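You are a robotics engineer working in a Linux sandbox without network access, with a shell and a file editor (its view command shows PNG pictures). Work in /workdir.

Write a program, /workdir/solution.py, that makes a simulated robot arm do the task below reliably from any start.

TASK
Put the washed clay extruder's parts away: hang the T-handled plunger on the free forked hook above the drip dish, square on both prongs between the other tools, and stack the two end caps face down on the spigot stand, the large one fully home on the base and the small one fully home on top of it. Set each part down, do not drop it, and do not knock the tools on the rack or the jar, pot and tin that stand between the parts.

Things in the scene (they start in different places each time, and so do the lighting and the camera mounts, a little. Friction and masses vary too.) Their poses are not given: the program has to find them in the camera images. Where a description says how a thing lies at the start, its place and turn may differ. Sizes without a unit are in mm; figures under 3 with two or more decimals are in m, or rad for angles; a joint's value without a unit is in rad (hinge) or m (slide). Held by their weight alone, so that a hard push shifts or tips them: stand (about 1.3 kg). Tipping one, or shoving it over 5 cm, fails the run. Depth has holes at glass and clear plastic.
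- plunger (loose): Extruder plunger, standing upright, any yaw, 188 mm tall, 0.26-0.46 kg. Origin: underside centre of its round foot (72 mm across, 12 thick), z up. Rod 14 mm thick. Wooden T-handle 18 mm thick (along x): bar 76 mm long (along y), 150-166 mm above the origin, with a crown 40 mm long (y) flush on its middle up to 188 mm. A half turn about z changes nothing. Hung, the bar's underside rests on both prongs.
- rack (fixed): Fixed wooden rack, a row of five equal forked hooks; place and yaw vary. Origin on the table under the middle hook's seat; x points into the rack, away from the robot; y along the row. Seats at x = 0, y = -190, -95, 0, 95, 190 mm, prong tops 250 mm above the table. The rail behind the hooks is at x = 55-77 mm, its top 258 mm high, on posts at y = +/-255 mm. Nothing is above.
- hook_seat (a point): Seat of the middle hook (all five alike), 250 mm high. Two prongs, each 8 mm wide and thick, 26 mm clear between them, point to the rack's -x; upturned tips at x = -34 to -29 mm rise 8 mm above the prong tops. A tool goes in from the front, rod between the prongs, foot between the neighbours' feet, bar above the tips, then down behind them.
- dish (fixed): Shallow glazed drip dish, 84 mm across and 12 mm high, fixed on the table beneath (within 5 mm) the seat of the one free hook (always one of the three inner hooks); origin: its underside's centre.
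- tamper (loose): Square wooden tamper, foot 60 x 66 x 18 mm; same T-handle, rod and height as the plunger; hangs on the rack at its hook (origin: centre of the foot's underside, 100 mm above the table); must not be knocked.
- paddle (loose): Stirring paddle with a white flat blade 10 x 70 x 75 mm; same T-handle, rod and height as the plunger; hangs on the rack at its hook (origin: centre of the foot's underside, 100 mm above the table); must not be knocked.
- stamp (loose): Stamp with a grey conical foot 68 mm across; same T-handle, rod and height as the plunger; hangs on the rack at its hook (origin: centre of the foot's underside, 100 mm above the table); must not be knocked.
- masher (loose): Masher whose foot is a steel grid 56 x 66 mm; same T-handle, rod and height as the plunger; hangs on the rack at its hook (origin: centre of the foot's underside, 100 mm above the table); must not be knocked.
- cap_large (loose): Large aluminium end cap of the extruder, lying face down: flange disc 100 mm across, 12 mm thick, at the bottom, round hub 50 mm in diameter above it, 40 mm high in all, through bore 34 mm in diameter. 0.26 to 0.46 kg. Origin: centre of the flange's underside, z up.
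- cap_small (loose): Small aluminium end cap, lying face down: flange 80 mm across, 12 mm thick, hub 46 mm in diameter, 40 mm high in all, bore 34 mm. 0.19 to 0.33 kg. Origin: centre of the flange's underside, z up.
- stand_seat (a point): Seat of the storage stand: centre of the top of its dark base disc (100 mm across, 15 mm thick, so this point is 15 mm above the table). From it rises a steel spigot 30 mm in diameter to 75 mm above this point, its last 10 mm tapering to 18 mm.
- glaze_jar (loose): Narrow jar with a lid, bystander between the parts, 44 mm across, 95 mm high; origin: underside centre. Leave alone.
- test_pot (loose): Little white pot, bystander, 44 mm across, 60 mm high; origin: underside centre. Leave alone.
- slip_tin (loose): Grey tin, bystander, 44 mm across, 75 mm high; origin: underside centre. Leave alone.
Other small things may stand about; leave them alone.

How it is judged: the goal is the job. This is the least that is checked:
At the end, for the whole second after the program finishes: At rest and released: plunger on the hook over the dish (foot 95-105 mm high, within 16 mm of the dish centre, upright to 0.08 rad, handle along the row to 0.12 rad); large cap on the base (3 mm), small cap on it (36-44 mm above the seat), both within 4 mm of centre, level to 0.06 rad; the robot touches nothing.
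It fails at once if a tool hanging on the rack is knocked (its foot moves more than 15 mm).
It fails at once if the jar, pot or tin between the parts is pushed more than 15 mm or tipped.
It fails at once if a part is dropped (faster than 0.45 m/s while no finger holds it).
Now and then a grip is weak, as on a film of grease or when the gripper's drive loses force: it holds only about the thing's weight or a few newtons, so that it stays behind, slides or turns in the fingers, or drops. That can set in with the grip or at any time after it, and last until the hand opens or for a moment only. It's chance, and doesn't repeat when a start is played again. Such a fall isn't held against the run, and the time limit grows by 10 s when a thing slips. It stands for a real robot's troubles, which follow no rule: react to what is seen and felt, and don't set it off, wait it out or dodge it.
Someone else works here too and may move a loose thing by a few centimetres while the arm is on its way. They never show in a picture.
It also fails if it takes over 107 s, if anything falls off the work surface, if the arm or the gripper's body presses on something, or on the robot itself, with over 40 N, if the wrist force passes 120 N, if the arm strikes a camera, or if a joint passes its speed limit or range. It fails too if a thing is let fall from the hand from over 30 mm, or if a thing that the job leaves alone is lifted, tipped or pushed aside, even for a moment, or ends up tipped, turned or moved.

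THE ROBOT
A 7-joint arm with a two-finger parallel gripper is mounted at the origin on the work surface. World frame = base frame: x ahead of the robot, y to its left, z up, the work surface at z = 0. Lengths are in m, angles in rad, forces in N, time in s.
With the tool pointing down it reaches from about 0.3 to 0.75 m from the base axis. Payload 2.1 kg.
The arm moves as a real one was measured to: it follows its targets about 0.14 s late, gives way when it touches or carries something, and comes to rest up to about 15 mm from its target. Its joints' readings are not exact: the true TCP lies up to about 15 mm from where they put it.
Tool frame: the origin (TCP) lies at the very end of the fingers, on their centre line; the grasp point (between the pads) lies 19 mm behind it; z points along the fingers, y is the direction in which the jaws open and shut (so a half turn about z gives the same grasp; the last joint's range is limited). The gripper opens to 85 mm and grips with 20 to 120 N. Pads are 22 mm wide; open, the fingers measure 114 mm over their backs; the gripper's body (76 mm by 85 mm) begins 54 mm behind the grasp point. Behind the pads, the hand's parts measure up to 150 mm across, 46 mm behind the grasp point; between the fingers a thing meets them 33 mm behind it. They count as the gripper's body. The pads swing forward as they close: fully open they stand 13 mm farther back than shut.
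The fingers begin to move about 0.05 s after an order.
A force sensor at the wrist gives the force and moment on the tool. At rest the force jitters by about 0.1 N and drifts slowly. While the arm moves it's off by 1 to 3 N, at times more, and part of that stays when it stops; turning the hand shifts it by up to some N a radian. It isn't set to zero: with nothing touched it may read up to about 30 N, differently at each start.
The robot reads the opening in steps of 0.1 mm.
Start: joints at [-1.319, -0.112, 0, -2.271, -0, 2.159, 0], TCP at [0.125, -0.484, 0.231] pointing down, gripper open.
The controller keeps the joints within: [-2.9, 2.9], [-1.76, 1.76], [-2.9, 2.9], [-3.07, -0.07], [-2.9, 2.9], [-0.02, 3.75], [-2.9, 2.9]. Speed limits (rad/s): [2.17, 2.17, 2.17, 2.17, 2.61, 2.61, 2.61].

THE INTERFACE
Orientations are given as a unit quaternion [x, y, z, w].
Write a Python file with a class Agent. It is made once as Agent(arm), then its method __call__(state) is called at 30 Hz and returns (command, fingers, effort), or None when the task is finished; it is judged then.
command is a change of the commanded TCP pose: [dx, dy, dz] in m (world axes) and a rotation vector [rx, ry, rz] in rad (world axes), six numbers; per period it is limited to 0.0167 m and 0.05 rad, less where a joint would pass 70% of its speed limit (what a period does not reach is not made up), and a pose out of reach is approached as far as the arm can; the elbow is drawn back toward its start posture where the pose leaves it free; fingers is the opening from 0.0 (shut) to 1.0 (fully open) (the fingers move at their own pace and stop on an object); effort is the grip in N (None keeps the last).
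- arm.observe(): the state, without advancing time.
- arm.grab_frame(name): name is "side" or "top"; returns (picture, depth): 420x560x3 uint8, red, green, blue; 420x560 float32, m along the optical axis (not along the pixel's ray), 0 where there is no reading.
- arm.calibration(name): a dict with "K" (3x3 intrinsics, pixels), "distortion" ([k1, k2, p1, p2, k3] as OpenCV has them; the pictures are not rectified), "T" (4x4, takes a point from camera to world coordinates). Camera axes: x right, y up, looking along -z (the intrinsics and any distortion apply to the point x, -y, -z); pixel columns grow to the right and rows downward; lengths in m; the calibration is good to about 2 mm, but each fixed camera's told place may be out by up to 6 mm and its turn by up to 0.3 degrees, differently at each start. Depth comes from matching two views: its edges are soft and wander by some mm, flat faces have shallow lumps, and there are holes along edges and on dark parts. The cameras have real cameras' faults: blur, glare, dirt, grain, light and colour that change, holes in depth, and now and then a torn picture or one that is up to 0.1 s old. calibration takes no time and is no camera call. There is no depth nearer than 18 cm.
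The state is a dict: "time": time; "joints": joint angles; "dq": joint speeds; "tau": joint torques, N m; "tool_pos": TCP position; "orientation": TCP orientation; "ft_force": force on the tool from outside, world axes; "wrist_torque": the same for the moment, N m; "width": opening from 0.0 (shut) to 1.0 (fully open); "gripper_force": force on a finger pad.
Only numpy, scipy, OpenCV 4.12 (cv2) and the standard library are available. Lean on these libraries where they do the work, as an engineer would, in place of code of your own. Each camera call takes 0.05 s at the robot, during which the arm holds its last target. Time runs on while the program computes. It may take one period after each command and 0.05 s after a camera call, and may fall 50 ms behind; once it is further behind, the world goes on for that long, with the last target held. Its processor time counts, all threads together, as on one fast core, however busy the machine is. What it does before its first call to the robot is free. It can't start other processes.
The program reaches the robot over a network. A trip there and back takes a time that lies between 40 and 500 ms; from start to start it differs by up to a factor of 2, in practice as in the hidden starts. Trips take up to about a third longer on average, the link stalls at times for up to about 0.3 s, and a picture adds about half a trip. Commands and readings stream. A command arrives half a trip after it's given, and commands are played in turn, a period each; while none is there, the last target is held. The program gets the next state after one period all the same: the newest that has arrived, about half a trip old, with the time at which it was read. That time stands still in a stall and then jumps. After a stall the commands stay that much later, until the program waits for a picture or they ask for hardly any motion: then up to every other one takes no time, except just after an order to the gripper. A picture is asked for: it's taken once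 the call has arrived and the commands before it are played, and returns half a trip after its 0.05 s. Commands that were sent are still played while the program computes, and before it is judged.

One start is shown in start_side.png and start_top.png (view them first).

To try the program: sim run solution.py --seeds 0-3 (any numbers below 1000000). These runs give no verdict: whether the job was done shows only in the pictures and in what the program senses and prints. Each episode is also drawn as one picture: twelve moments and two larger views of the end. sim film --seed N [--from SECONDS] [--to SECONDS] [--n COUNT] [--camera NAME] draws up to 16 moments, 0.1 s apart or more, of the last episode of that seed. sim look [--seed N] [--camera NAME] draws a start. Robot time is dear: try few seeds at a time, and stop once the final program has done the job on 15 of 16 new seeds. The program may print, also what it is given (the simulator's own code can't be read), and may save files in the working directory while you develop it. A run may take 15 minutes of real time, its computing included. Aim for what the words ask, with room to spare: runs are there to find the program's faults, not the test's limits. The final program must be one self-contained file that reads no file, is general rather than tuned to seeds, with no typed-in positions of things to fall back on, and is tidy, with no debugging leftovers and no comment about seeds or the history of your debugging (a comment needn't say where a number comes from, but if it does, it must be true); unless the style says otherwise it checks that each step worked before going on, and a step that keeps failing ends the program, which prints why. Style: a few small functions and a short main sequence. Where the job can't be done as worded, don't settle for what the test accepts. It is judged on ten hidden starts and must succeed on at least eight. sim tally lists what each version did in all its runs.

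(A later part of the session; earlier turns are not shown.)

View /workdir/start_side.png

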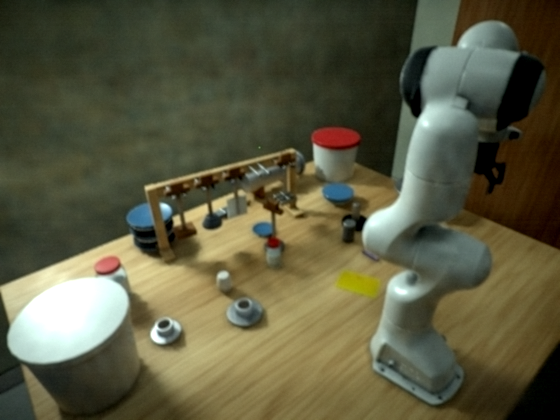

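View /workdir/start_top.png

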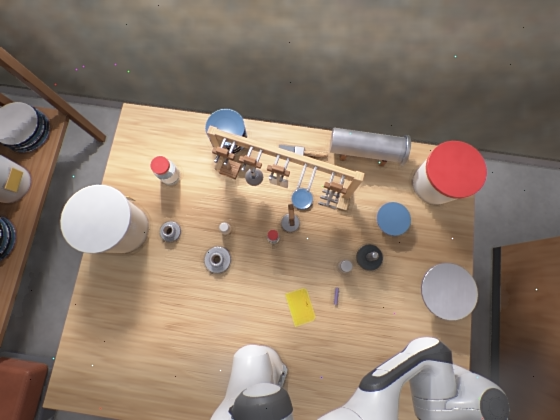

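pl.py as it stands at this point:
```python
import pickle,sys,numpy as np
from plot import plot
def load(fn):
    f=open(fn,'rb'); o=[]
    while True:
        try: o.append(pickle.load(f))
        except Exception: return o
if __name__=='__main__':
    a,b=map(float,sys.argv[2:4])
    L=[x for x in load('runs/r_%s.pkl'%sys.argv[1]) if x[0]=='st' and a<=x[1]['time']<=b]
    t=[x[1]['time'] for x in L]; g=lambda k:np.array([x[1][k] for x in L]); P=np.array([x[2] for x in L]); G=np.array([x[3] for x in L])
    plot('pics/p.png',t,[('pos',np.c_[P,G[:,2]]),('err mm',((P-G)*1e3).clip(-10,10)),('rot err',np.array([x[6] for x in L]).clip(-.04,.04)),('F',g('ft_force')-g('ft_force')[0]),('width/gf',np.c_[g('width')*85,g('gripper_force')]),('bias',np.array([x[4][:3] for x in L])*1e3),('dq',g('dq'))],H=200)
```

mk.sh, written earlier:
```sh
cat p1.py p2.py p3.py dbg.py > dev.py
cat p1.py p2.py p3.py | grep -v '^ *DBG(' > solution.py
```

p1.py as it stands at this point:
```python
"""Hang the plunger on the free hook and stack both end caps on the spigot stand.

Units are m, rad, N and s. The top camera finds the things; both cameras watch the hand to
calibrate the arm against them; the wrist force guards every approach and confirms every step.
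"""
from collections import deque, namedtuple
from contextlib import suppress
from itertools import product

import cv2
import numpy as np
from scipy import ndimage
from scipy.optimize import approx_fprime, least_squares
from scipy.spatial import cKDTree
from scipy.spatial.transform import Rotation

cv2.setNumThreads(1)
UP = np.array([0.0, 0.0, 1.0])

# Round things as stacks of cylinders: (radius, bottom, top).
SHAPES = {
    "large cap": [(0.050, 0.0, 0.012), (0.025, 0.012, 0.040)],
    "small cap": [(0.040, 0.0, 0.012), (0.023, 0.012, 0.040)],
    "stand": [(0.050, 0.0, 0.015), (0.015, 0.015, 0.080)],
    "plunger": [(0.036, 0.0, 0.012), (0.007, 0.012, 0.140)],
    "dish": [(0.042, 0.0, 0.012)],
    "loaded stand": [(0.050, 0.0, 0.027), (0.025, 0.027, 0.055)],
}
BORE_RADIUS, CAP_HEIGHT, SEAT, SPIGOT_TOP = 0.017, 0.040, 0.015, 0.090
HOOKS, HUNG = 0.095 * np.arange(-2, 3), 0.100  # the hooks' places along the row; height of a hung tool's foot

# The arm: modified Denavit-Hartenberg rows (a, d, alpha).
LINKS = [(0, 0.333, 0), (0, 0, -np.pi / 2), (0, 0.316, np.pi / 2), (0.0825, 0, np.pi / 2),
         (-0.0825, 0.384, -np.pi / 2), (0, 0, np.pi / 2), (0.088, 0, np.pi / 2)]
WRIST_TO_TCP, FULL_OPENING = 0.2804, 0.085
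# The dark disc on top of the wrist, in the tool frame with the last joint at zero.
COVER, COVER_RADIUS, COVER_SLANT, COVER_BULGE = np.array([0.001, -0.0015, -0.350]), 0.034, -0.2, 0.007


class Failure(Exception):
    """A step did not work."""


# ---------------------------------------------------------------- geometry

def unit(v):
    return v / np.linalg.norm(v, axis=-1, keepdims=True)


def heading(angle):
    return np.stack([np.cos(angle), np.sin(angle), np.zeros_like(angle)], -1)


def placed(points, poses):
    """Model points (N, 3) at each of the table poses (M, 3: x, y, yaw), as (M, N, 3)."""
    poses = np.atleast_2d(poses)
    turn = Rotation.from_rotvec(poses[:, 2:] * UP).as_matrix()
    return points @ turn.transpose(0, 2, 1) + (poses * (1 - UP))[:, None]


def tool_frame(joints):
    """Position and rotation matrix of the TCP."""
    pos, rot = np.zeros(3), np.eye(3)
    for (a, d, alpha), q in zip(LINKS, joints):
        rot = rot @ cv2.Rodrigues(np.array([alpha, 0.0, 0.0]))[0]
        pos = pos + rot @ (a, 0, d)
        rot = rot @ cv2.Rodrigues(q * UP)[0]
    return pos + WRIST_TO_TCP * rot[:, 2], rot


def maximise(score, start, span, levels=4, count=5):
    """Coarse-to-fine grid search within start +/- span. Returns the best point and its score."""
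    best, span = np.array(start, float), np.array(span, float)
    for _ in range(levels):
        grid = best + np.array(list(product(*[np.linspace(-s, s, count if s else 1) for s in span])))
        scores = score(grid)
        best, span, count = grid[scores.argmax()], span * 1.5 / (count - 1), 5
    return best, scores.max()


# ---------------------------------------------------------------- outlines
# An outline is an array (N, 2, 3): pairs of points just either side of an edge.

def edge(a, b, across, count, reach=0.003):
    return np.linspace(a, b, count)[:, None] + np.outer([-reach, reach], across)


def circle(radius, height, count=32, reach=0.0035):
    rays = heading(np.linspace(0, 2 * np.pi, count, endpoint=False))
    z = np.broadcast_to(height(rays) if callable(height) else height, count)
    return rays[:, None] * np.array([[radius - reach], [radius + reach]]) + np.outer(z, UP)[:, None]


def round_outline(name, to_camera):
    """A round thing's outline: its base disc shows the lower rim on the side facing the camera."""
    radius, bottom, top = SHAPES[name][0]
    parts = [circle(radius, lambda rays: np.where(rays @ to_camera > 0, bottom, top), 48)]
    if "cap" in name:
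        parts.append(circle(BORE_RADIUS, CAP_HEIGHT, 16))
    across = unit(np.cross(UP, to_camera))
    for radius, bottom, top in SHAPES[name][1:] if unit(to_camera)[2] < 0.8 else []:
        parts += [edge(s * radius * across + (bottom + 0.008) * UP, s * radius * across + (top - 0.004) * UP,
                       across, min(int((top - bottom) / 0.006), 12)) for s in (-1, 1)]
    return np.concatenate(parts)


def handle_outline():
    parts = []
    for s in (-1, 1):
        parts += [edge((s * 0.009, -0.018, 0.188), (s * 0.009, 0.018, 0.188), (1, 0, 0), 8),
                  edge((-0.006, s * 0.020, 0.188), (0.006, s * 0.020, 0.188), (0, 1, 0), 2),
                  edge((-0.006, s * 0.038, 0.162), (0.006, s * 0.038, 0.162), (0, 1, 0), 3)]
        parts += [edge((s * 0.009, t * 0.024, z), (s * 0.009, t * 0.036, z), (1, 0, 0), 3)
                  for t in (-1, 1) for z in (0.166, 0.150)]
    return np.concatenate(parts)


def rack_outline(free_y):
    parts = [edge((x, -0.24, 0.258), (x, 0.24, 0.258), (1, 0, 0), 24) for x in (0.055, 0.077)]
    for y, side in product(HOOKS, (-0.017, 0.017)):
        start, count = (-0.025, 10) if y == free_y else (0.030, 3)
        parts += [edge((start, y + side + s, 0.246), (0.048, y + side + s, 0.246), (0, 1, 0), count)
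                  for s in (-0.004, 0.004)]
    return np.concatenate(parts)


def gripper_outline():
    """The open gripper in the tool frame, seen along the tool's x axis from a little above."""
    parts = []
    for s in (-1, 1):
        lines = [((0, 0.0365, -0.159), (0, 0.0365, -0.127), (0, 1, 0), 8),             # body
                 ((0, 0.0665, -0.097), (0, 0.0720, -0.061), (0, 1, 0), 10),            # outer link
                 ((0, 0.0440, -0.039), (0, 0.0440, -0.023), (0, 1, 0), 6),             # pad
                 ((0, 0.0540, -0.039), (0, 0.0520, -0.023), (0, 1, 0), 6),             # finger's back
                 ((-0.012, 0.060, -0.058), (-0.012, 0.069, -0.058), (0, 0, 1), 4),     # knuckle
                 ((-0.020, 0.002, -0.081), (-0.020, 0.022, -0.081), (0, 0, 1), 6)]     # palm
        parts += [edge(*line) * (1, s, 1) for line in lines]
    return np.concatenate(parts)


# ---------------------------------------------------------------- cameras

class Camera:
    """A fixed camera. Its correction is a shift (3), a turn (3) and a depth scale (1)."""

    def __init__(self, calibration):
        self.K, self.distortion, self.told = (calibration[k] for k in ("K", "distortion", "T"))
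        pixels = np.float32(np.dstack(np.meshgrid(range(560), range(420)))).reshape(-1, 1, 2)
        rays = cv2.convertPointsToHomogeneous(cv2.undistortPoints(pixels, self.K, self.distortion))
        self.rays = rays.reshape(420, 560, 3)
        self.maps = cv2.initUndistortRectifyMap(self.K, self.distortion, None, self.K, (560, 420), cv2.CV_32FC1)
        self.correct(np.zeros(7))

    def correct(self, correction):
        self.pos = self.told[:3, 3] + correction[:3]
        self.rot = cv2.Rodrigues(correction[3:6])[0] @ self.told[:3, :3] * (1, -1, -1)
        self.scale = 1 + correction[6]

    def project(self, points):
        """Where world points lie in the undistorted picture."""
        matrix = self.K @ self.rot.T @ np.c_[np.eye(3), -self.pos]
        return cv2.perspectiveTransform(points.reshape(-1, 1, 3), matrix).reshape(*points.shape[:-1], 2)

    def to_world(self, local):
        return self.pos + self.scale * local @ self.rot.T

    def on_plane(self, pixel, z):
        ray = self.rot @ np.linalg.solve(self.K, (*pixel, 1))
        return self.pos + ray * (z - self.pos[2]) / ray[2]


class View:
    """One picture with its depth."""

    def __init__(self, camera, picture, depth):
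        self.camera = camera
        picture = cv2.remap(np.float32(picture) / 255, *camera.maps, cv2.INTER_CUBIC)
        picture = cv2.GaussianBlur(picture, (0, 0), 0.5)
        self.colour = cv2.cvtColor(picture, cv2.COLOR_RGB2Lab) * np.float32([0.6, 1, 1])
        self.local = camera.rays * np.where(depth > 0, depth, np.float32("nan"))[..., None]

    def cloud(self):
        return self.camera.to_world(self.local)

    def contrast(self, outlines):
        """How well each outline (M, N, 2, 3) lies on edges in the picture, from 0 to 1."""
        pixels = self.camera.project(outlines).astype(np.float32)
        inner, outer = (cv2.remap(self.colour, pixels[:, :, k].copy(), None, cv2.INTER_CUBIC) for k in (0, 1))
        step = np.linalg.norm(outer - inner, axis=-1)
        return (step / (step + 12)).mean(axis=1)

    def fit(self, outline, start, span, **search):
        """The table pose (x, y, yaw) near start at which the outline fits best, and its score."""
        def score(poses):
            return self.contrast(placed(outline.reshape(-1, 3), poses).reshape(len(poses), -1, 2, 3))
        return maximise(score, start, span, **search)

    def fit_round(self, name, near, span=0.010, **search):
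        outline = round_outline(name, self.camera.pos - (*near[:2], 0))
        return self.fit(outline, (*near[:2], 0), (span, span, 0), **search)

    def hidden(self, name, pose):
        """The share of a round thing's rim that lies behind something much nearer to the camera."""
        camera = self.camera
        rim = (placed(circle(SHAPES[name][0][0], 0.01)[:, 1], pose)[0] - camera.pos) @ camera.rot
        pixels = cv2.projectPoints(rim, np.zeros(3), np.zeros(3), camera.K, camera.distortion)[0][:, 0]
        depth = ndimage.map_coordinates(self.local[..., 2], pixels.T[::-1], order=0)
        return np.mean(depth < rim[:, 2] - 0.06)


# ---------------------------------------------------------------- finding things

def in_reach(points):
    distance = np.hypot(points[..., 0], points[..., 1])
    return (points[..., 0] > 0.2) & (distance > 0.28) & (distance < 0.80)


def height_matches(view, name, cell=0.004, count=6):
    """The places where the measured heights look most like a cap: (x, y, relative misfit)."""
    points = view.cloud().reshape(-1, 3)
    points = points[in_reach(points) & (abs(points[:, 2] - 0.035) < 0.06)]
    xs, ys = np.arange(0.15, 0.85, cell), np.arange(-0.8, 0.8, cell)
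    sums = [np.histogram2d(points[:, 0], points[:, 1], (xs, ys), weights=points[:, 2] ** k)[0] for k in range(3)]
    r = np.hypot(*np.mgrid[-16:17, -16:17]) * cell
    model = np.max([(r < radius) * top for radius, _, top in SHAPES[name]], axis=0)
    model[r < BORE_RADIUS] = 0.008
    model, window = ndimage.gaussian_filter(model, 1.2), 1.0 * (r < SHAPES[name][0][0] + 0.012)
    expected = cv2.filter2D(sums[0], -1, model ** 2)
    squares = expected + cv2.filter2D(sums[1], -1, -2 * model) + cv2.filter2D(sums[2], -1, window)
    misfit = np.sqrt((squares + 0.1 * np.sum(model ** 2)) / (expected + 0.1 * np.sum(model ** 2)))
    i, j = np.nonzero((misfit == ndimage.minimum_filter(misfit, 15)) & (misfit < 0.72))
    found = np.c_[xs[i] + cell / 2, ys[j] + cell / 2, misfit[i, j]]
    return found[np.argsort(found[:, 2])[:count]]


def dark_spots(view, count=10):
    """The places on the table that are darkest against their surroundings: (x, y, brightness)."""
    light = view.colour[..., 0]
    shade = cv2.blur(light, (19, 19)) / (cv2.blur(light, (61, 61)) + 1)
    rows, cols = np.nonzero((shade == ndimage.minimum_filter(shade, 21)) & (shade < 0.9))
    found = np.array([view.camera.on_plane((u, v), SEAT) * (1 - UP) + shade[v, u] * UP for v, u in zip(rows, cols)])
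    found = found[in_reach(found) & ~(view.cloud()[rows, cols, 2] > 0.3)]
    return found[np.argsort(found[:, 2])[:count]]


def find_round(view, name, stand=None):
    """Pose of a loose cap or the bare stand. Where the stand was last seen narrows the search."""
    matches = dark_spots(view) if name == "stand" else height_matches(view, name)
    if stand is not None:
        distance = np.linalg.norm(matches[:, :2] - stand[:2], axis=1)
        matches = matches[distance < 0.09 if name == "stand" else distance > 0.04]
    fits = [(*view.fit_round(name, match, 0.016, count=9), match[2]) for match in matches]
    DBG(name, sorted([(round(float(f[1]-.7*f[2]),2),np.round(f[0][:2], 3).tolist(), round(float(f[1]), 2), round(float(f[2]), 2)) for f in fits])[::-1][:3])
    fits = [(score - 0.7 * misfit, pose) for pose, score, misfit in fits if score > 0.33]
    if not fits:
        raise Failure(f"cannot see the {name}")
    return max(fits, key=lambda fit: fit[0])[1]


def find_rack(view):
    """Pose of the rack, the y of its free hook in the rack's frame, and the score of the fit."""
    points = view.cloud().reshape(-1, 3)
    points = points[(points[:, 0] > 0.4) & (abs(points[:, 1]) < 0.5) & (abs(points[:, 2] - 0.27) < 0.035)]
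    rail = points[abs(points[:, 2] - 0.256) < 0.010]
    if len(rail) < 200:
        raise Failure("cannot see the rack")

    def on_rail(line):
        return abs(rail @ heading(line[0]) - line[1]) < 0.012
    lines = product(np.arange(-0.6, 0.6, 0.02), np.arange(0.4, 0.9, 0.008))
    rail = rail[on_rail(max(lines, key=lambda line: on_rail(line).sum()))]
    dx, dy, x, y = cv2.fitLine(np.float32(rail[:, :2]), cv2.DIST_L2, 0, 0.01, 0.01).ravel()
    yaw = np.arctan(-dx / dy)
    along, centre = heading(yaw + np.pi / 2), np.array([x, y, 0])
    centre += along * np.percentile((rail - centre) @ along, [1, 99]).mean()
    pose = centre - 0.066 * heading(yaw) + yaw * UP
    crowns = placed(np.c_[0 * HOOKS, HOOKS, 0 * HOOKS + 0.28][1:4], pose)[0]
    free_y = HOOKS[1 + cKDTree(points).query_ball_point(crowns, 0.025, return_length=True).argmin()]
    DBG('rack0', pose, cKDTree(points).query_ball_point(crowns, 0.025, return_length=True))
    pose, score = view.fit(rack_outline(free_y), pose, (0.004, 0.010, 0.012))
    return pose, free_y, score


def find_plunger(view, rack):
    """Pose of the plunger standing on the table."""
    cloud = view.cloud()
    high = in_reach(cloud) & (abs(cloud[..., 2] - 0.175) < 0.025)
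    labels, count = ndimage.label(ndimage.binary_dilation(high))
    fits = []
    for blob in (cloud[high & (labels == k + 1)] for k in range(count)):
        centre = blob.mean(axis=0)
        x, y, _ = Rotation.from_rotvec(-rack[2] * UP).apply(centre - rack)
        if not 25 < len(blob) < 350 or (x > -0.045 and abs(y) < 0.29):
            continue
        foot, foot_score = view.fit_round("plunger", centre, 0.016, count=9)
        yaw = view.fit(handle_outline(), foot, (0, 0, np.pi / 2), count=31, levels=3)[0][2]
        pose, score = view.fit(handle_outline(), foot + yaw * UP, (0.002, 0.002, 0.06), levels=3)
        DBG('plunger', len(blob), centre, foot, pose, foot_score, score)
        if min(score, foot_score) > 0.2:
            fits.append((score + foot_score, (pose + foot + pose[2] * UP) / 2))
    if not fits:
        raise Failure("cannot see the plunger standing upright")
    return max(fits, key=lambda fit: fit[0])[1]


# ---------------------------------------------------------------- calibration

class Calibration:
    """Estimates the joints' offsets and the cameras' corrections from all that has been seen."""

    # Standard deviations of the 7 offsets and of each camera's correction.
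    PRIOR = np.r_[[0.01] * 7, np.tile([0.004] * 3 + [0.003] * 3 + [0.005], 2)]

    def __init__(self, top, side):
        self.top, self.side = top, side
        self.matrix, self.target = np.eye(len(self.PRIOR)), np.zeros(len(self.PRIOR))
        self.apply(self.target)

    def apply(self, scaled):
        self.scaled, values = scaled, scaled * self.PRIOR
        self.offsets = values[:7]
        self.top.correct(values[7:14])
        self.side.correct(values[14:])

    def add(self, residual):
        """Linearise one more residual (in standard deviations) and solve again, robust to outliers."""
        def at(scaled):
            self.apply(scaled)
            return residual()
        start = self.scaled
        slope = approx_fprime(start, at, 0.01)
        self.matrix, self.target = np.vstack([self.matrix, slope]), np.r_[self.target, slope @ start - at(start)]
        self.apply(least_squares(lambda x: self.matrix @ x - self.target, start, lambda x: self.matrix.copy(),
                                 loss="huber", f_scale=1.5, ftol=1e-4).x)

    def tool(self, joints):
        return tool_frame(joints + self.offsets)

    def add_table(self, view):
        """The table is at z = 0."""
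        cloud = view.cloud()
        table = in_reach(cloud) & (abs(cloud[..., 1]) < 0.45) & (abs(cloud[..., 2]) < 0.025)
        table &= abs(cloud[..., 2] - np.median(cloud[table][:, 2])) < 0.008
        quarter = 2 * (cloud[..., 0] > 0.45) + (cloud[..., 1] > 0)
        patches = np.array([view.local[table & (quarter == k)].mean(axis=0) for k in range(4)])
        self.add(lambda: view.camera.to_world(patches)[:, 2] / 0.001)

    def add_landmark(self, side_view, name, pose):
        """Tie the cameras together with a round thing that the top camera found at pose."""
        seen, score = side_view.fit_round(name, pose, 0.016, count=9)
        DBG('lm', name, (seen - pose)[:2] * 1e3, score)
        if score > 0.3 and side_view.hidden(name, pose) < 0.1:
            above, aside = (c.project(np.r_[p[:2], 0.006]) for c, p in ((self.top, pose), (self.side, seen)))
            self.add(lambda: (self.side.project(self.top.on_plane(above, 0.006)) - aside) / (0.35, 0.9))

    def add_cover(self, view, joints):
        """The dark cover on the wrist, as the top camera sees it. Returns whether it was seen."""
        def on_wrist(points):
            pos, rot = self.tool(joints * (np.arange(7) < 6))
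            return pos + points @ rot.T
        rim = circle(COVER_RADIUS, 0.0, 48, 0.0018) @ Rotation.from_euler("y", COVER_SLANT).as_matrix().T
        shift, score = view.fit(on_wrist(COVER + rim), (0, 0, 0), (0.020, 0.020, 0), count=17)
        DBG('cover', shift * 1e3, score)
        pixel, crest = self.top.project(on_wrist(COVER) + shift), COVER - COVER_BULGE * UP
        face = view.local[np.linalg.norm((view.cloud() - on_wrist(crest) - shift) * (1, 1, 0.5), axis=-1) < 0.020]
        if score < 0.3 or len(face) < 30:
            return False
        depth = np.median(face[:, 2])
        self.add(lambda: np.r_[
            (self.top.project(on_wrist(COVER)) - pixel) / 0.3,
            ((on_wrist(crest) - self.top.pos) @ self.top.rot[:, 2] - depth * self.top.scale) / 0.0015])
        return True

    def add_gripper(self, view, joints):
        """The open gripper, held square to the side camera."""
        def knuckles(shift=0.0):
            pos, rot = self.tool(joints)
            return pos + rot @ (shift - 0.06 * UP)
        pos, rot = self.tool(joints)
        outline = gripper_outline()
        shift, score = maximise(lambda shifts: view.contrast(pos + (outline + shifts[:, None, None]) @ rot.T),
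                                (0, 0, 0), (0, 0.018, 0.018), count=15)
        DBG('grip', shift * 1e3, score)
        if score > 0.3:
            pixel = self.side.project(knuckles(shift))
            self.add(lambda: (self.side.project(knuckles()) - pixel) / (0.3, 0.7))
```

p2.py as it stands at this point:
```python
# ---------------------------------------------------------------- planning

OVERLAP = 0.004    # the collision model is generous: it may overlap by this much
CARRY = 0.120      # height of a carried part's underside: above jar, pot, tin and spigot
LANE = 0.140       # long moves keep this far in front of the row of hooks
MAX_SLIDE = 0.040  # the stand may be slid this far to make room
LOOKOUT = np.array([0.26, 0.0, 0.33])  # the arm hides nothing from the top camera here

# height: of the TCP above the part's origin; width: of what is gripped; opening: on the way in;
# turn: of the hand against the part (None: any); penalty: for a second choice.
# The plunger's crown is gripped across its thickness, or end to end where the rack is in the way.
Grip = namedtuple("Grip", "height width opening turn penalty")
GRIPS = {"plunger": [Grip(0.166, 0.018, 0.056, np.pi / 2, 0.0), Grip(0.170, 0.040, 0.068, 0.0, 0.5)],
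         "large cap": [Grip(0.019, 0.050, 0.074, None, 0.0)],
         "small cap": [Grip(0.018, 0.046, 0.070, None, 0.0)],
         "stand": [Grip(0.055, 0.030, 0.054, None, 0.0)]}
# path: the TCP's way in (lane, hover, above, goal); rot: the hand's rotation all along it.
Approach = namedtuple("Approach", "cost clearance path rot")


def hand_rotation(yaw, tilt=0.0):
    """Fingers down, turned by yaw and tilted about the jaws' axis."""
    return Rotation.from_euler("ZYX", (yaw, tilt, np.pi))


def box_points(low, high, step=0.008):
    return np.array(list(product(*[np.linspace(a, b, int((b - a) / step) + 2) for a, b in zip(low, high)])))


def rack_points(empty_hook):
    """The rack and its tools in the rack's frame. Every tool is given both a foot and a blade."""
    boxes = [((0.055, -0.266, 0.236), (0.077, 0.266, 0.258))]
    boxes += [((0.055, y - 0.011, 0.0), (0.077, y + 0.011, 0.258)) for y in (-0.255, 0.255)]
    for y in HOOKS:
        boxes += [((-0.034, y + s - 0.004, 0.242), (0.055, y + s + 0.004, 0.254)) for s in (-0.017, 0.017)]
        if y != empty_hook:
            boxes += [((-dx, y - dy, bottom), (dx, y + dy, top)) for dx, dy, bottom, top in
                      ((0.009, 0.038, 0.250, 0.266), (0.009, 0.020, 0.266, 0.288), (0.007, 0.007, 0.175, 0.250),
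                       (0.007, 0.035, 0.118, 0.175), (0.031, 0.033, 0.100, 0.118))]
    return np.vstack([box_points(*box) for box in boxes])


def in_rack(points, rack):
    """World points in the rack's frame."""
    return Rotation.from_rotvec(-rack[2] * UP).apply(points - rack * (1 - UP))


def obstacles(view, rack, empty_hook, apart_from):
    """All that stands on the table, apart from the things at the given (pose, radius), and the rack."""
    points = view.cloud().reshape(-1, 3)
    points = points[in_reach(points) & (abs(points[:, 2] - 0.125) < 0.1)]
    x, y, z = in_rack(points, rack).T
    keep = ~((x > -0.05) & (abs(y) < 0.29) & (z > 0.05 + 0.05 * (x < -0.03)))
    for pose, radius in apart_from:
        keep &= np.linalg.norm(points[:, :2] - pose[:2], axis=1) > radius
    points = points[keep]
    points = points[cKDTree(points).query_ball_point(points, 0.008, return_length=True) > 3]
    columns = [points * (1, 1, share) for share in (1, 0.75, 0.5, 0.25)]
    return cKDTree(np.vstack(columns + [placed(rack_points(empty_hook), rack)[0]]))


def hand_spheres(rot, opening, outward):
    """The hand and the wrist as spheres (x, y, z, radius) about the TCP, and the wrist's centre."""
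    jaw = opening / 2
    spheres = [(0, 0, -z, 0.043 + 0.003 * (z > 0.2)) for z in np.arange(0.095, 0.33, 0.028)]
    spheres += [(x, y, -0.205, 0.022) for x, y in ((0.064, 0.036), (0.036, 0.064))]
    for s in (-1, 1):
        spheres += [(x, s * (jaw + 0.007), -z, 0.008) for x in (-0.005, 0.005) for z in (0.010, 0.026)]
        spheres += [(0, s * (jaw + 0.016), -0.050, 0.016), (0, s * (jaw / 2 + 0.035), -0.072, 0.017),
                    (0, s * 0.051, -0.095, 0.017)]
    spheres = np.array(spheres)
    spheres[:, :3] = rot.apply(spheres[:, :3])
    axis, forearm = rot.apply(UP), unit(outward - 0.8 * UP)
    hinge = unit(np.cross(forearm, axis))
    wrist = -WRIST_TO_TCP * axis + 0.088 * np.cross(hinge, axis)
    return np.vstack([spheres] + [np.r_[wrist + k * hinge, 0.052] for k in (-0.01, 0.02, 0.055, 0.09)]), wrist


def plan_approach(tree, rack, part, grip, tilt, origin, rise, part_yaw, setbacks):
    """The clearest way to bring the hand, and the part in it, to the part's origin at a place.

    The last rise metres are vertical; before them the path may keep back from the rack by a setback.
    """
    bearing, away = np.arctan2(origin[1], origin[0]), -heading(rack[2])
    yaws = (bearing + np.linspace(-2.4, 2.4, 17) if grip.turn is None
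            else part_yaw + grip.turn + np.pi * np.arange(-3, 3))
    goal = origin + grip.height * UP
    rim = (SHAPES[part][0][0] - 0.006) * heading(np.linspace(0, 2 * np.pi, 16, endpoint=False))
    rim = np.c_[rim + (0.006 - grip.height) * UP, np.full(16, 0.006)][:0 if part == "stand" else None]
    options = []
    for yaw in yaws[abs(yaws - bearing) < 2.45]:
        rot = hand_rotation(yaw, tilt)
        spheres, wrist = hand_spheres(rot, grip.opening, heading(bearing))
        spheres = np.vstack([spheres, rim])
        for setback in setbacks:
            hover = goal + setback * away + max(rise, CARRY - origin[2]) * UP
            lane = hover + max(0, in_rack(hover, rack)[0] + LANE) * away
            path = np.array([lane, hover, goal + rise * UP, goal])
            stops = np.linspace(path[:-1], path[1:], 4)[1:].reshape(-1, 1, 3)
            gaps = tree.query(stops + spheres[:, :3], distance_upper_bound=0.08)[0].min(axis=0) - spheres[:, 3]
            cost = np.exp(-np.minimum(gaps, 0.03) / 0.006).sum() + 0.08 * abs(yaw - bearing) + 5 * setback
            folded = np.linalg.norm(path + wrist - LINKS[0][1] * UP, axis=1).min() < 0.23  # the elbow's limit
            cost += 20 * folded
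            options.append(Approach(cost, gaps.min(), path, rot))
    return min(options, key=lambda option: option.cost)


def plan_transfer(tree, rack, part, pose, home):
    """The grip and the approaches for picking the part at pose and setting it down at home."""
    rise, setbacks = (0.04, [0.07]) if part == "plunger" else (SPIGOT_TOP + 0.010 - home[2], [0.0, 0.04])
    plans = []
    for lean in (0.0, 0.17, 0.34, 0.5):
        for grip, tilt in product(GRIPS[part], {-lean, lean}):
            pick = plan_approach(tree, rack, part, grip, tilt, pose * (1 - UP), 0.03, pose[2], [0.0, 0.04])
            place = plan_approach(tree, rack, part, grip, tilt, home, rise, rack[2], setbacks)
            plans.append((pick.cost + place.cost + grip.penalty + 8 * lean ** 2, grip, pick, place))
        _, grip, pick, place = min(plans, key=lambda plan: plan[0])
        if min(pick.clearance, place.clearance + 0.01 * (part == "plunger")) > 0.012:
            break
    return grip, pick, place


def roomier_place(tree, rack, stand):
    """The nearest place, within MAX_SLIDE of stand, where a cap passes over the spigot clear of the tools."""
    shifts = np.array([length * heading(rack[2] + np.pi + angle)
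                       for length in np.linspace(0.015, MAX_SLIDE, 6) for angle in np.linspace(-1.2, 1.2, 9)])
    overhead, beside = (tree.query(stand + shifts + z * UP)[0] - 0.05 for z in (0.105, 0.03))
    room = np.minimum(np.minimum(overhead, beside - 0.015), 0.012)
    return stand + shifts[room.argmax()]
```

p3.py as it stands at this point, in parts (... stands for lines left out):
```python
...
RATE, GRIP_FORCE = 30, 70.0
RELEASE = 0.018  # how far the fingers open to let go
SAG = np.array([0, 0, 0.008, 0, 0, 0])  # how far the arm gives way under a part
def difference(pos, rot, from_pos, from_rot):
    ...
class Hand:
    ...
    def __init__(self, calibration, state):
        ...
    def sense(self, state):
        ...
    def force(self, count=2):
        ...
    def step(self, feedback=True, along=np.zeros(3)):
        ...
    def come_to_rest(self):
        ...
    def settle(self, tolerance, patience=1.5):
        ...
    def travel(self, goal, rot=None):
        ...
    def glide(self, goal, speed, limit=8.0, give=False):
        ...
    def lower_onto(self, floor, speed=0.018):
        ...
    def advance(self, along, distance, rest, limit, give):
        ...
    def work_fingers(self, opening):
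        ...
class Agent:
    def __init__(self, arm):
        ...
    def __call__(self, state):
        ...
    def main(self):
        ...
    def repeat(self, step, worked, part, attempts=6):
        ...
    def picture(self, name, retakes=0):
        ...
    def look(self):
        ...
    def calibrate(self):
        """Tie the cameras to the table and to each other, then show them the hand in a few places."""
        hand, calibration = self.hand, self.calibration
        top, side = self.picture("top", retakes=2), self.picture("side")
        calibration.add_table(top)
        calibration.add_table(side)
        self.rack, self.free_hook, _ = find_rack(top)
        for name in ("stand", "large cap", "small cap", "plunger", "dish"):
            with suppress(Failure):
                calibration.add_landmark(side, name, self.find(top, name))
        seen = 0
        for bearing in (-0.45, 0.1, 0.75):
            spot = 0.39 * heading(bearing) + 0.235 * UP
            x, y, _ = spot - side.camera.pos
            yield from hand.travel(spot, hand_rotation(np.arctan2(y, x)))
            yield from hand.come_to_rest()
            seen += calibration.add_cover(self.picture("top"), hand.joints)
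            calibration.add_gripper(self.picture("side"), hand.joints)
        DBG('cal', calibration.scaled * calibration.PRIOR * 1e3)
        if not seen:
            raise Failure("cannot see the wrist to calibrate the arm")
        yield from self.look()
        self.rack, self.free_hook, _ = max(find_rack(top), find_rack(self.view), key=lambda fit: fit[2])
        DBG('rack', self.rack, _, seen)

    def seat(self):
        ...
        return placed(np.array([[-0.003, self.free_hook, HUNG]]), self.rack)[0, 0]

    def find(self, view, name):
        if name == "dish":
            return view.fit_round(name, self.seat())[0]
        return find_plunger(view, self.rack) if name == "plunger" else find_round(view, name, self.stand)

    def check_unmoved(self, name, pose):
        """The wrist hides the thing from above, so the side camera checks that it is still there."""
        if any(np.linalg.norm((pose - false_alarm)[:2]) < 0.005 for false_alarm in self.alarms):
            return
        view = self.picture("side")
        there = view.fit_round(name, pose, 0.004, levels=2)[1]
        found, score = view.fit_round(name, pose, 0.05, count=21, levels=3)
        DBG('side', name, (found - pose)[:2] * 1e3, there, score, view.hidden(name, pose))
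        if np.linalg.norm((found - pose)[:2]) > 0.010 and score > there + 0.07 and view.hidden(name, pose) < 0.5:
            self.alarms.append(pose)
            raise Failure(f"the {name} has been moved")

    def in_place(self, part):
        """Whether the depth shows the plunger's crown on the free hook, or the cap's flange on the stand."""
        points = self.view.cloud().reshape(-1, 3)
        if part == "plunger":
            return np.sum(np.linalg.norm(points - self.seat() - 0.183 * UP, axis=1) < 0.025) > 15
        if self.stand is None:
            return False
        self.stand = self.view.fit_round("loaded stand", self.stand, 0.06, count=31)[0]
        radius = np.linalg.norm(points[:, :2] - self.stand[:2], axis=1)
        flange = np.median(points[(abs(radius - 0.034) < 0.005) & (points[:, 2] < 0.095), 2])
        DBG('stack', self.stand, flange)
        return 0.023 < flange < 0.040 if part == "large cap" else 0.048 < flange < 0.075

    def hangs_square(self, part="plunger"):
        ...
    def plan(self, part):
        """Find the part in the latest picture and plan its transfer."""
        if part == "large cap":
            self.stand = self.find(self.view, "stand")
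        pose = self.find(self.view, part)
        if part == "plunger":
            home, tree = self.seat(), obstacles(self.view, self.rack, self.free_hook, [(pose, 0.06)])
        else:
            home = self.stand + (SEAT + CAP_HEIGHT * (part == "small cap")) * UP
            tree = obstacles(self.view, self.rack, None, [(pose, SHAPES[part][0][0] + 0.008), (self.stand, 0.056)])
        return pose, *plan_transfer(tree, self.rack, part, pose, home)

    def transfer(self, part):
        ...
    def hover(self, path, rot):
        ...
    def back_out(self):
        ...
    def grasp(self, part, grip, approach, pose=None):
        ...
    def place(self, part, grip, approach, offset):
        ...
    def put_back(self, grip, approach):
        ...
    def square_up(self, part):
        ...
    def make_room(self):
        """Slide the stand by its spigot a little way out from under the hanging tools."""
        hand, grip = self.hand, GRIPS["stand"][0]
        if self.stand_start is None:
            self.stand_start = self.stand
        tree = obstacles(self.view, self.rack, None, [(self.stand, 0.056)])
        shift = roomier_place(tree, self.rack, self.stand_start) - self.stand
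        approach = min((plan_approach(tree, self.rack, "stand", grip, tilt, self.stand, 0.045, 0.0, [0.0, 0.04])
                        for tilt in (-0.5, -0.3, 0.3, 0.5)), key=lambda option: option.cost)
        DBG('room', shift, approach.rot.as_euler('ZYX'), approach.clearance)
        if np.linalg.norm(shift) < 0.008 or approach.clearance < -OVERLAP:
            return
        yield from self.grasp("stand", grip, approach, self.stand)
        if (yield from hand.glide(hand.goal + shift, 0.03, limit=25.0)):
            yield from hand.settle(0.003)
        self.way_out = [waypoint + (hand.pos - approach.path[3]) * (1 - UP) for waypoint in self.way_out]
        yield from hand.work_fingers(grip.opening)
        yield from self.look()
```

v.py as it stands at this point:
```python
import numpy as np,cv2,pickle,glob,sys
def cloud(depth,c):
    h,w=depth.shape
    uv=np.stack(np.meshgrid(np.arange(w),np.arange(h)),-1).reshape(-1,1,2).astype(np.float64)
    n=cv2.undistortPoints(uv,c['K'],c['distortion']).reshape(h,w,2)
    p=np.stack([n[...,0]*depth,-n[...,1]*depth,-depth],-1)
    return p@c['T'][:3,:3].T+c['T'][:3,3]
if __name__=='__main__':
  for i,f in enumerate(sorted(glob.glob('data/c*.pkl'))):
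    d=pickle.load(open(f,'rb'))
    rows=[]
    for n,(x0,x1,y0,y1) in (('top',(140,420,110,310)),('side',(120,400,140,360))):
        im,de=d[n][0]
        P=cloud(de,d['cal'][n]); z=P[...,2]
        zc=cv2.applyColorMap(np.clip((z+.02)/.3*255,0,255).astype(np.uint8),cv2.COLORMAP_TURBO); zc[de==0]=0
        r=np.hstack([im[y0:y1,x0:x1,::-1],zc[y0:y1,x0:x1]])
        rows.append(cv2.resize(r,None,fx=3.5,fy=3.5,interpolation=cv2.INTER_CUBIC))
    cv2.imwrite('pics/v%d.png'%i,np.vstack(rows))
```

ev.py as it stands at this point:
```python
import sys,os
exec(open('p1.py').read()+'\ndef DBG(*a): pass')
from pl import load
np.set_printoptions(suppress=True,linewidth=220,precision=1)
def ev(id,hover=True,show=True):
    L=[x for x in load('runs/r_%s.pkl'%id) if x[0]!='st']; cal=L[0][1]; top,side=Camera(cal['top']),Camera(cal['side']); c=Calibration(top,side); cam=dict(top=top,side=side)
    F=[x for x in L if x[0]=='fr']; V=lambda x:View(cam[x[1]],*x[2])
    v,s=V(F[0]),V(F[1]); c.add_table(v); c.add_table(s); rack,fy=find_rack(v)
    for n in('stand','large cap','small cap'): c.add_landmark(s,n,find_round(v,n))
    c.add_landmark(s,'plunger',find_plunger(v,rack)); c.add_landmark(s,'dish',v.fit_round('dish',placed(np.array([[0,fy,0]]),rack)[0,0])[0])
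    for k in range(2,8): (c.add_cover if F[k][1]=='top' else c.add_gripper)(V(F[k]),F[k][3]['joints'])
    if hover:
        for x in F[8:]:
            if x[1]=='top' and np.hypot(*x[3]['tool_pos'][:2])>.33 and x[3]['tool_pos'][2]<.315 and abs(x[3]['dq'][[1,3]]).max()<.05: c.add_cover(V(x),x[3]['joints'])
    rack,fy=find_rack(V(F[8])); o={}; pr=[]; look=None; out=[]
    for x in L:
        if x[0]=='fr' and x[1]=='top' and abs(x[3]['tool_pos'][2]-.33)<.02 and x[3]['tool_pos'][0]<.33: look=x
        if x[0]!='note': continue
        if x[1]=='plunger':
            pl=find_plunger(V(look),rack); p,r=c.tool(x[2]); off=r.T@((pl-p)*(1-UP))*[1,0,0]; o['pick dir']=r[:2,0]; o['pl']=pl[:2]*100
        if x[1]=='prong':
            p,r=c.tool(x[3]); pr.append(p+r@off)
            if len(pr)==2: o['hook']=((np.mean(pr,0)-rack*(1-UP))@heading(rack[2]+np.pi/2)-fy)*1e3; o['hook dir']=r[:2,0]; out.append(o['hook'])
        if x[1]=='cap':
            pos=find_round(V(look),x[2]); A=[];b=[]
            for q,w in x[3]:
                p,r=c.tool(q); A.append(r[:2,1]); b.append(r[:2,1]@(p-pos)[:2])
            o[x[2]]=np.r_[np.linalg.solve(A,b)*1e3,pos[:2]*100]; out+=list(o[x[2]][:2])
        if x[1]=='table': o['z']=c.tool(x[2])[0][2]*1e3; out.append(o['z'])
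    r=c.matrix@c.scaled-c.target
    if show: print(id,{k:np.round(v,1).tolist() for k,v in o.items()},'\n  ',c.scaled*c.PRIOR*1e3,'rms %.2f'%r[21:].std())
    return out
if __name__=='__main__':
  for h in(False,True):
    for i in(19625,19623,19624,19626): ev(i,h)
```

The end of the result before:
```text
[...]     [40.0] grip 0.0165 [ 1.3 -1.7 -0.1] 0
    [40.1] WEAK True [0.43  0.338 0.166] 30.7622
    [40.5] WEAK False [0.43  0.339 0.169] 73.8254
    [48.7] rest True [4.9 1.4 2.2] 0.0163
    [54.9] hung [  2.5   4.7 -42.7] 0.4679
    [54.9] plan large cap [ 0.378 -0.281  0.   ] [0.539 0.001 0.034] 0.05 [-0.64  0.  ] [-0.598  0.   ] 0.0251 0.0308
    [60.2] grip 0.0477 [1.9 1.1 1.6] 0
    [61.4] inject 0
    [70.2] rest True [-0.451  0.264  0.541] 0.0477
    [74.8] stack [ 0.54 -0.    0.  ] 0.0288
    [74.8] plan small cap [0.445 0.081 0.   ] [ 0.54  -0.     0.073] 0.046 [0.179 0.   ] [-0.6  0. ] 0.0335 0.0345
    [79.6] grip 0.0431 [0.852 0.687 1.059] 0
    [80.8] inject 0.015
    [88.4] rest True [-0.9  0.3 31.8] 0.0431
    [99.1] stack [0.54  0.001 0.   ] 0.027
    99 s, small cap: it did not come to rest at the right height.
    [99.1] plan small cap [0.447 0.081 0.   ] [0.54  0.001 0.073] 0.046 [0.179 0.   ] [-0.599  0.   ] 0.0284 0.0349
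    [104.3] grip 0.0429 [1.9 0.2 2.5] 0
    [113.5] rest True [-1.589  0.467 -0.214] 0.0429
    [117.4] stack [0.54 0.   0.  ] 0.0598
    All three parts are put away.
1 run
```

```bash
cd /workdir; python3 - <<'E'
s=open('p1.py').read()
a=s.index("def find_round("); b=s.index("def find_rack(")
s=s[:a]+'''def clear_of(matches, places):
    return matches[[all(np.linalg.norm((match - place)[:2]) > 0.04 for place in places) for match in matches]]


def best_fit(name, candidates):
    """The pose of the (view, match) candidate that agrees best with both its outline and its match."""
    fits = [(*view.fit_round(name, match, 0.016, count=9), match[2]) for view, match in candidates]
    DBG(name, sorted([(round(float(f[1]-.7*f[2]),2),np.round(f[0][:2], 3).tolist(), round(float(f[1]), 2), round(float(f[2]), 2)) for f in fits])[::-1][:3])
    fits = [(score - 0.7 * misfit, pose) for pose, score, misfit in fits if score > 0.25]
    if not fits:
        raise Failure(f"cannot see the {name}")
    return max(fits, key=lambda fit: fit[0])[1]


def find_stand(*views):
    """Pose of the bare stand: a dark disc that does not have a cap's heights."""
    caps = [match for view in views for match in height_matches(view, "large cap") if match[2] < 0.6]
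    return best_fit("stand", [(view, match) for view in views for match in clear_of(dark_spots(view), caps)])


def find_cap(view, name, stand):
    return best_fit(name, [(view, match) for match in clear_of(height_matches(view, name), [stand])])


'''+s[b:]
s=s.replace("if min(score, foot_score) > 0.2:","if score + foot_score > 0.42:")
open('p1.py','w').write(s)
s=open('p2.py').read()
s=s.replace("8 * lean ** 2","4 * lean ** 2")
open('p2.py','w').write(s)
s=open('p3.py').read()
s=s.replace('''        self.rack, self.free_hook, _ = find_rack(top)
        for name in ("stand", "large cap", "small cap", "plunger", "dish"):''','''        self.rack, self.free_hook, _ = find_rack(top)
        self.stand = find_stand(top)
        calibration.add_landmark(side, "stand", self.stand)
        for name in ("large cap", "small cap", "plunger", "dish"):''')
s=s.replace('''key=lambda fit: fit[2])
''','''key=lambda fit: fit[2])
        self.stand = self.stand_start = find_stand(top, self.view)
''')
s=s.replace("else find_round(view, name, self.stand)","else find_cap(view, name, self.stand)")
s=s.replace('''    def check_unmoved(''','''    def track_stand(self, name):
        """Follow the stand in the latest picture, unless glare hides it."""
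        pose, score = self.view.fit_round(name, self.stand, 0.06, count=31)
        DBG('track', (pose - self.stand) * 1e3, score)
        if score > 0.33:
            self.stand = pose

    def check_unmoved(''')
s=s.replace('''        if self.stand is None:
            return False
        self.stand = self.view.fit_round("loaded stand", self.stand, 0.06, count=31)[0]
''','''        self.track_stand("loaded stand")
''').replace('self.stand = self.find(self.view, "stand")','self.track_stand("stand")').replace('''        if self.stand_start is None:
            self.stand_start = self.stand
''','')
open('p3.py','w').write(s)
E
sh mk.sh; cat > t4.py <<'E'
import glob,pickle
exec(open('p1.py').read())
from pl import load
out=[]
def DBG(*a):
    if a[0]=='stand': out.append(a[1])
for i,f in enumerate(sorted(glob.glob('data/c*.pkl'))):
    d=pickle.load(open(f,'rb')); top=Camera(d['cal']['top']); c=Calibration(top,Camera(d['cal']['side'])); v=View(top,*d['top'][0]); c.add_table(v)
    s=find_stand(v); a,b=find_cap(v,'large cap',s),find_cap(v,'small cap',s); r=find_rack(v); p=find_plunger(v,r[0])
    print(i,s[:2].round(3),a[:2].round(3),b[:2].round(3),p.round(2),'margin %.2f rack %.2f'%(out[-1][0][0]-out[-1][1][0],r[2]))
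for id in(23100,8338):
    L=[x for x in load('runs/r_%s.pkl'%id) if x[0]!='st']; top=Camera(L[0][1]['top']); c=Calibration(top,Camera(L[0][1]['side']))
    for x in L[1:]:
        if x[1]=='top' and x[3]['tool_pos'][0]<.3 and x[3]['time']<43:
            c.apply(x[4]); find_stand(View(top,*x[2])); print(x[3]['time'],out[-1][:2])
E
OMP_NUM_THREADS=1 python3 t4.py; sim run dev.py --seeds 11,18,3,22 > o.txt; grep -v -E 'drawn|side|grip' o.txt
```

```text
0 [0.445 0.075] [ 0.461 -0.364] [ 0.453 -0.204] [ 0.58  0.26 -1.32] margin 0.31 rack 0.56
1 [ 0.557 -0.356] [0.558 0.13 ] [ 0.593 -0.006] [0.46 0.31 0.53] margin 0.38 rack 0.59
2 [ 0.514 -0.155] [0.347 0.329] [ 0.424 -0.345] [0.39 0.2  0.64] margin 0.41 rack 0.57
3 [ 0.506 -0.088] [ 0.536 -0.363] [0.464 0.158] [0.48 0.41 0.38] margin 0.26 rack 0.53
4 [ 0.349 -0.305] [0.469 0.156] [0.437 0.307] [ 0.5  -0.1  -0.74] margin 0.30 rack 0.58
5 [0.552 0.376] [ 0.415 -0.142] [ 0.546 -0.396] [ 0.49  0.15 -1.23] margin 0.26 rack 0.54
6 [0.537 0.002] [ 0.375 -0.281] [0.443 0.081] [ 0.42  0.34 -0.3 ] margin 0.27 rack 0.57
7 [ 0.388 -0.282] [0.425 0.369] [0.482 0.202] [ 0.53 -0.01  0.61] margin 0.37 rack 0.53
8 [ 0.511 -0.365] [ 0.405 -0.135] [0.414 0.415] [ 0.51  0.06 -0.4 ] margin 0.44 rack 0.55
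9 [ 0.389 -0.405] [ 0.456 -0.219] [0.374 0.336] [ 0.5   0.13 -1.08] margin 0.41 rack 0.50
10 [ 0.397 -0.291] [0.442 0.271] [0.472 0.058] [ 0.47 -0.12  0.56] margin 0.32 rack 0.58
11 [ 0.484 -0.073] [ 0.393 -0.355] [0.549 0.276] [ 0.43  0.21 -1.11] margin 0.30 rack 0.45
12 [ 0.521 -0.202] [0.33  0.387] [0.467 0.025] [ 0.33 -0.39 -1.34] margin 0.25 rack 0.51
13 [ 0.44  -0.344] [ 0.518 -0.026] [0.543 0.192] [ 0.41  0.21 -1.41] margin 0.32 rack 0.56
14 [ 0.471 -0.198] [ 0.467 -0.34 ] [0.481 0.204] [ 0.5   0.32 -1.46] margin 0.28 rack 0.58
15 [0.473 0.202] [0.563 0.397] [ 0.43  -0.073] [ 0.37 -0.41  0.64] margin 0.15 rack 0.59
16 [0.363 0.245] [ 0.537 -0.3  ] [ 0.441 -0.205] [0.46 0.01 0.33] margin 0.30 rack 0.51
17 [ 0.423 -0.142] [ 0.468 -0.406] [0.45  0.371] [0.49 0.16 1.29] margin 0.30 rack 0.55
18 [0.526 0.405] [ 0.487 -0.007] [0.45  0.207] [ 0.45 -0.28  0.47] margin 0.41 rack 0.54
19 [ 0.437 -0.327] [0.512 0.15 ] [ 0.573 -0.047] [0.54 0.27 0.24] margin 0.30 rack 0.55
20 [0.522 0.044] [ 0.435 -0.075] [0.41  0.324] [ 0.59 -0.37 -1.2 ] margin 0.28 rack 0.55
21 [ 0.524 -0.086] [0.578 0.198] [0.552 0.429] [ 0.56 -0.26 -1.05] margin 0.27 rack 0.61
22 [ 0.54  -0.299] [ 0.418 -0.031] [0.538 0.392] [0.52 0.17 0.5 ] margin 0.34 rack 0.52
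23 [0.507 0.434] [ 0.52  -0.387] [0.519 0.092] [ 0.54 -0.09  0.62] margin 0.32 rack 0.59
24 [0.539 0.318] [0.513 0.012] [0.381 0.188] [ 0.39 -0.26 -0.25] margin 0.36 rack 0.51
25 [ 0.415 -0.157] [0.457 0.009] [ 0.361 -0.41 ] [ 0.51  0.31 -0.25] margin 0.26 rack 0.56
26 [0.359 0.277] [ 0.411 -0.112] [0.439 0.129] [ 0.49 -0.23 -0.5 ] margin 0.21 rack 0.53
27 [0.465 0.24 ] [ 0.459 -0.069] [0.587 0.319] [ 0.48 -0.32 -1.45] margin 0.28 rack 0.60
0.85 [(0.14, [0.484, -0.074], 0.6, 0.66), (-0.11, [0.601, -0.178], 0.4, 0.73)]
8.75 [(0.12, [0.492, -0.074], 0.61, 0.71), (-0.11, [0.632, 0.442], 0.43, 0.77)]
11.75 [(-0.08, [0.49, -0.072], 0.46, 0.79), (-0.25, [0.249, 0.141], 0.33, 0.83)]
31.225 [(-0.07, [0.49, -0.073], 0.48, 0.78), (-0.26, [0.582, -0.289], 0.32, 0.82)]
33.0917 [(-0.06, [0.491, -0.073], 0.49, 0.79), (-0.2, [0.631, 0.443], 0.37, 0.82)]
34.9917 [(-0.06, [0.49, -0.073], 0.48, 0.78), (-0.2, [0.631, 0.443], 0.37, 0.81)]
36.85 [(-0.06, [0.49, -0.073], 0.48, 0.77), (-0.22, [0.631, 0.442], 0.37, 0.85)]
38.4417 [(-0.13, [0.486, -0.073], 0.42, 0.78), (-0.21, [0.631, 0.442], 0.37, 0.83)]
40.2083 [(-0.07, [0.491, -0.073], 0.49, 0.8), (-0.21, [0.631, 0.442], 0.37, 0.82)]
41.925 [(-0.18, [0.631, 0.443], 0.38, 0.8), (-0.23, [0.582, -0.289], 0.33, 0.8)]
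0.2917 [(0.03, [0.483, -0.074], 0.57, 0.78), (-0.17, [0.39, -0.354], 0.44, 0.88)]
7.75 [(0.16, [0.488, -0.072], 0.62, 0.67), (-0.11, [0.628, 0.445], 0.42, 0.76)]
9.65 [(-0.3, [0.631, 0.441], 0.31, 0.87), (-0.33, [0.486, -0.072], 0.3, 0.89)]
27.8583 [(-0.25, [0.24, 0.143], 0.31, 0.8), (-0.29, [0.489, -0.072], 0.34, 0.89)]
28.8333 [(-0.08, [0.49, -0.072], 0.48, 0.81), (-0.19, [0.63, 0.443], 0.37, 0.8)]
seed 11: ran (71.08 s, 1.62 s of it while the program computed)
  peaks (forces smoothed over 0.04 s; joint_speed as a share of its limit): {'wrist_N': 8.62, 'joint_speed': 0.63}
  printed:
    /workdir/runs/r_31317.pkl
    [11.2] rack [ 0.588 -0.058 -0.189] 0.5249 3
    [11.2] plan plunger [ 0.434  0.206 -1.12 ] [0.603 0.036 0.266] 0.018 [0.451 0.   ] [1.382 0.   ] 0.0374 0.0154
    [24.4] rest True [5.4 0.5 1.9] 0.0165
    [30.7] hung [4.2 2.5 2.6] 0.1126
    [30.7] track [ 0.211 -0.562  0.   ] 0.4827
    [30.7] plan large cap [ 0.399 -0.355  0.   ] [ 0.49  -0.074  0.034] 0.05 [-0.728 -0.17 ] [-0.449 -0.17 ] 0.0574 0.0132
    [46.0] rest True [ 0.134  0.611 -0.165] 0.0471
    [50.5] track [ 3.6 -0.9  0. ] 0.4034
    [50.5] stack [ 0.494 -0.075  0.   ] 0.0276
    [50.5] plan small cap [0.556 0.277 0.   ] [ 0.494 -0.075  0.073] 0.046 [ 0.462 -0.17 ] [-0.45 -0.17] 0.0421 0.0193
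    [65.4] rest True [-1.7  2.3 -0.5] 0.044
    [69.7] track [-0.914  0.562  0.   ] 0.381
    [69.7] stack [ 0.493 -0.074  0.   ] 0.0597
    All three parts are put away.
seed 18: ran (97.38 s, 1.93 s of it while the program computed)
  peaks (forces smoothed over 0.04 s; joint_speed as a share of its limit): {'wrist_N': 12.37, 'joint_speed': 0.7}; upsets: ['plunger was moved 35 mm at 14.2 s']
  printed:
    /workdir/runs/r_31323.pkl
    [11.2] rack [ 0.647 -0.017 -0.168] 0.5459 3
    [11.2] plan plunger [ 0.453 -0.28   0.478] [ 0.628 -0.11   0.266] 0.018 [-1.093  0.   ] [-1.7  0. ] 0.0281 0.0154
    19 s, plunger: the plunger has been moved.
    [19.0] plan plunger [ 0.484 -0.264  0.488] [ 0.628 -0.11   0.266] 0.018 [-1.082  0.   ] [-1.7  0. ] 0.0353 0.0154
    [33.9] rest True [ 5.2 -1.  -0.5] 0.0164
    [39.5] hung [  2.1  -0.6 -44.5] 0.4349
    [39.5] track [0.    0.352 0.   ] 0.6537
    [39.5] plan large cap [ 0.488 -0.008  0.   ] [0.527 0.405 0.034] 0.05 [-0.016  0.   ] [0.655 0.   ] 0.0276 0.0431
    [45.0] WEAK True [ 0.488 -0.007  0.021] 44.9844
    [45.3] WEAK False [ 0.491 -0.006  0.048] 0.0
    [49.0] track [-0.7 -2.5  0. ] 0.6128
    [49.0] stack [0.526 0.402 0.   ] 0.0148
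    49 s, large cap: the part slipped out of the fingers.
    [49.0] track [1.  2.3 0. ] 0.6547
    [49.0] plan large cap [ 0.489 -0.001  0.   ] [0.527 0.404 0.034] 0.05 [-0.003  0.   ] [0.654 0.   ] 0.0355 0.0426
    [62.8] rest True [-1.281 -1.305  0.473] 0.0468
    [68.4] track [-0.562 -1.289  0.   ] 0.6011
    [68.4] stack [0.527 0.403 0.   ] 0.0259
    [68.4] plan small cap [0.451 0.207 0.   ] [0.527 0.403 0.073] 0.046 [0.43 0.  ] [0.653 0.   ] inf 0.0449
    [73.9] WEAK True [0.45  0.207 0.018] 25.9879
    [74.4] WEAK False [0.455 0.209 0.053] 0.0
    [78.8] track [0. 0. 0.] 0.6015
    [78.8] stack [0.527 0.403 0.   ] 0.0282
    79 s, small cap: the part slipped out of the fingers.
    [78.8] plan small cap [0.451 0.208 0.   ] [0.527 0.403 0.073] 0.046 [0.432 0.   ] [0.653 0.   ] inf 0.0452
    [91.3] rest True [ 0.736 -0.6    0.138] 0.0429
    [96.0] track [0.562 0.562 0.   ] 0.5769
    [96.0] stack [0.527 0.404 0.   ] 0.0599
    All three parts are put away.
seed 3: ran (65.91 s, 1.72 s of it while the program computed)
  peaks (forces smoothed over 0.04 s; joint_speed as a share of its limit): {'wrist_N': 12.53, 'joint_speed': 0.66}; upsets: ['plunger was moved 25 mm at 5.0 s']
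  printed:
    /workdir/runs/r_31320.pkl
    [10.2] rack [ 0.645 -0.106  0.027] 0.5756 3
    [10.2] plan plunger [0.375 0.228 0.646] [ 0.64  -0.012  0.266] 0.018 [-0.924  0.   ] [-1.544  0.   ] 0.0387 0.0154
    [23.6] rest True [4.8 0.4 0.4] 0.0164
    [28.5] hung [4.  2.3 7. ] 0.4639
    [28.5] track [-0.938 -0.211  0.   ] 0.5919
    [28.5] plan large cap [0.347 0.328 0.   ] [ 0.512 -0.155  0.034] 0.05 [0.756 0.   ] [-0.293  0.   ] inf 0.0207
    [43.2] rest True [-0.521  0.876  0.416] 0.0474
    [47.7] track [ 4.6 -0.7  0. ] 0.5117
    [47.7] stack [ 0.516 -0.155  0.   ] 0.0291
    [47.7] plan small cap [ 0.422 -0.344  0.   ] [ 0.516 -0.155  0.073] 0.046 [-0.683  0.   ] [-0.292  0.   ] 0.0333 0.0311
    [60.2] rest True [-2.1  0.8  0.5] 0.0435
    [64.4] track [-3.6  1.6  0. ] 0.491
    [64.4] stack [ 0.513 -0.154  0.   ] 0.0555
    All three parts are put away.
seed 22: ran (83.92 s, 2.42 s of it while the program computed)
  peaks (forces smoothed over 0.04 s; joint_speed as a share of its limit): {'wrist_N': 14.33, 'joint_speed': 0.69}
  printed:
    /workdir/runs/r_31322.pkl
    [10.2] rack [ 0.6   -0.086  0.056] 0.5226 3
    [10.2] plan plunger [0.526 0.175 0.494] [ 0.597 -0.086  0.266] 0.018 [-1.077  0.   ] [-1.515  0.   ] 0.0155 0.0154
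    [24.0] rest True [ 5.3 -1.   1.2] 0.0166
    [28.9] hung [ 5.3 -1.2 13.5] 0.4174
    [28.9] track [ 0.352 -0.562  0.   ] 0.5735
    [28.9] room [-0.025  0.007  0.   ] [-0.2 -0.5  3.1] 0.022
    [42.7] track [-24.    5.5   0. ] 0.5844
    [42.7] plan large cap [ 0.42 -0.03  0.  ] [ 0.519 -0.293  0.034] 0.05 [-0.071  0.   ] [-0.214  0.   ] 0.0722 0.0122
    [56.3] rest True [-0.86   1.327  0.582] 0.0477
    [61.4] track [ 3.1 -0.6  0. ] 0.526
    [61.4] stack [ 0.522 -0.294  0.   ] 0.0301
    [61.4] plan small cap [0.542 0.393 0.   ] [ 0.522 -0.294  0.073] 0.046 [0.628 0.   ] [-0.213  0.   ] 0.0245 0.0128
    [77.7] rest True [ 0.03  -0.246 -0.907] 0.0432
    [82.6] track [ 0.773 -0.773  0.   ] 0.5178
    [82.6] stack [ 0.523 -0.295  0.   ] 0.0578
    All three parts are put away.
4 run
```

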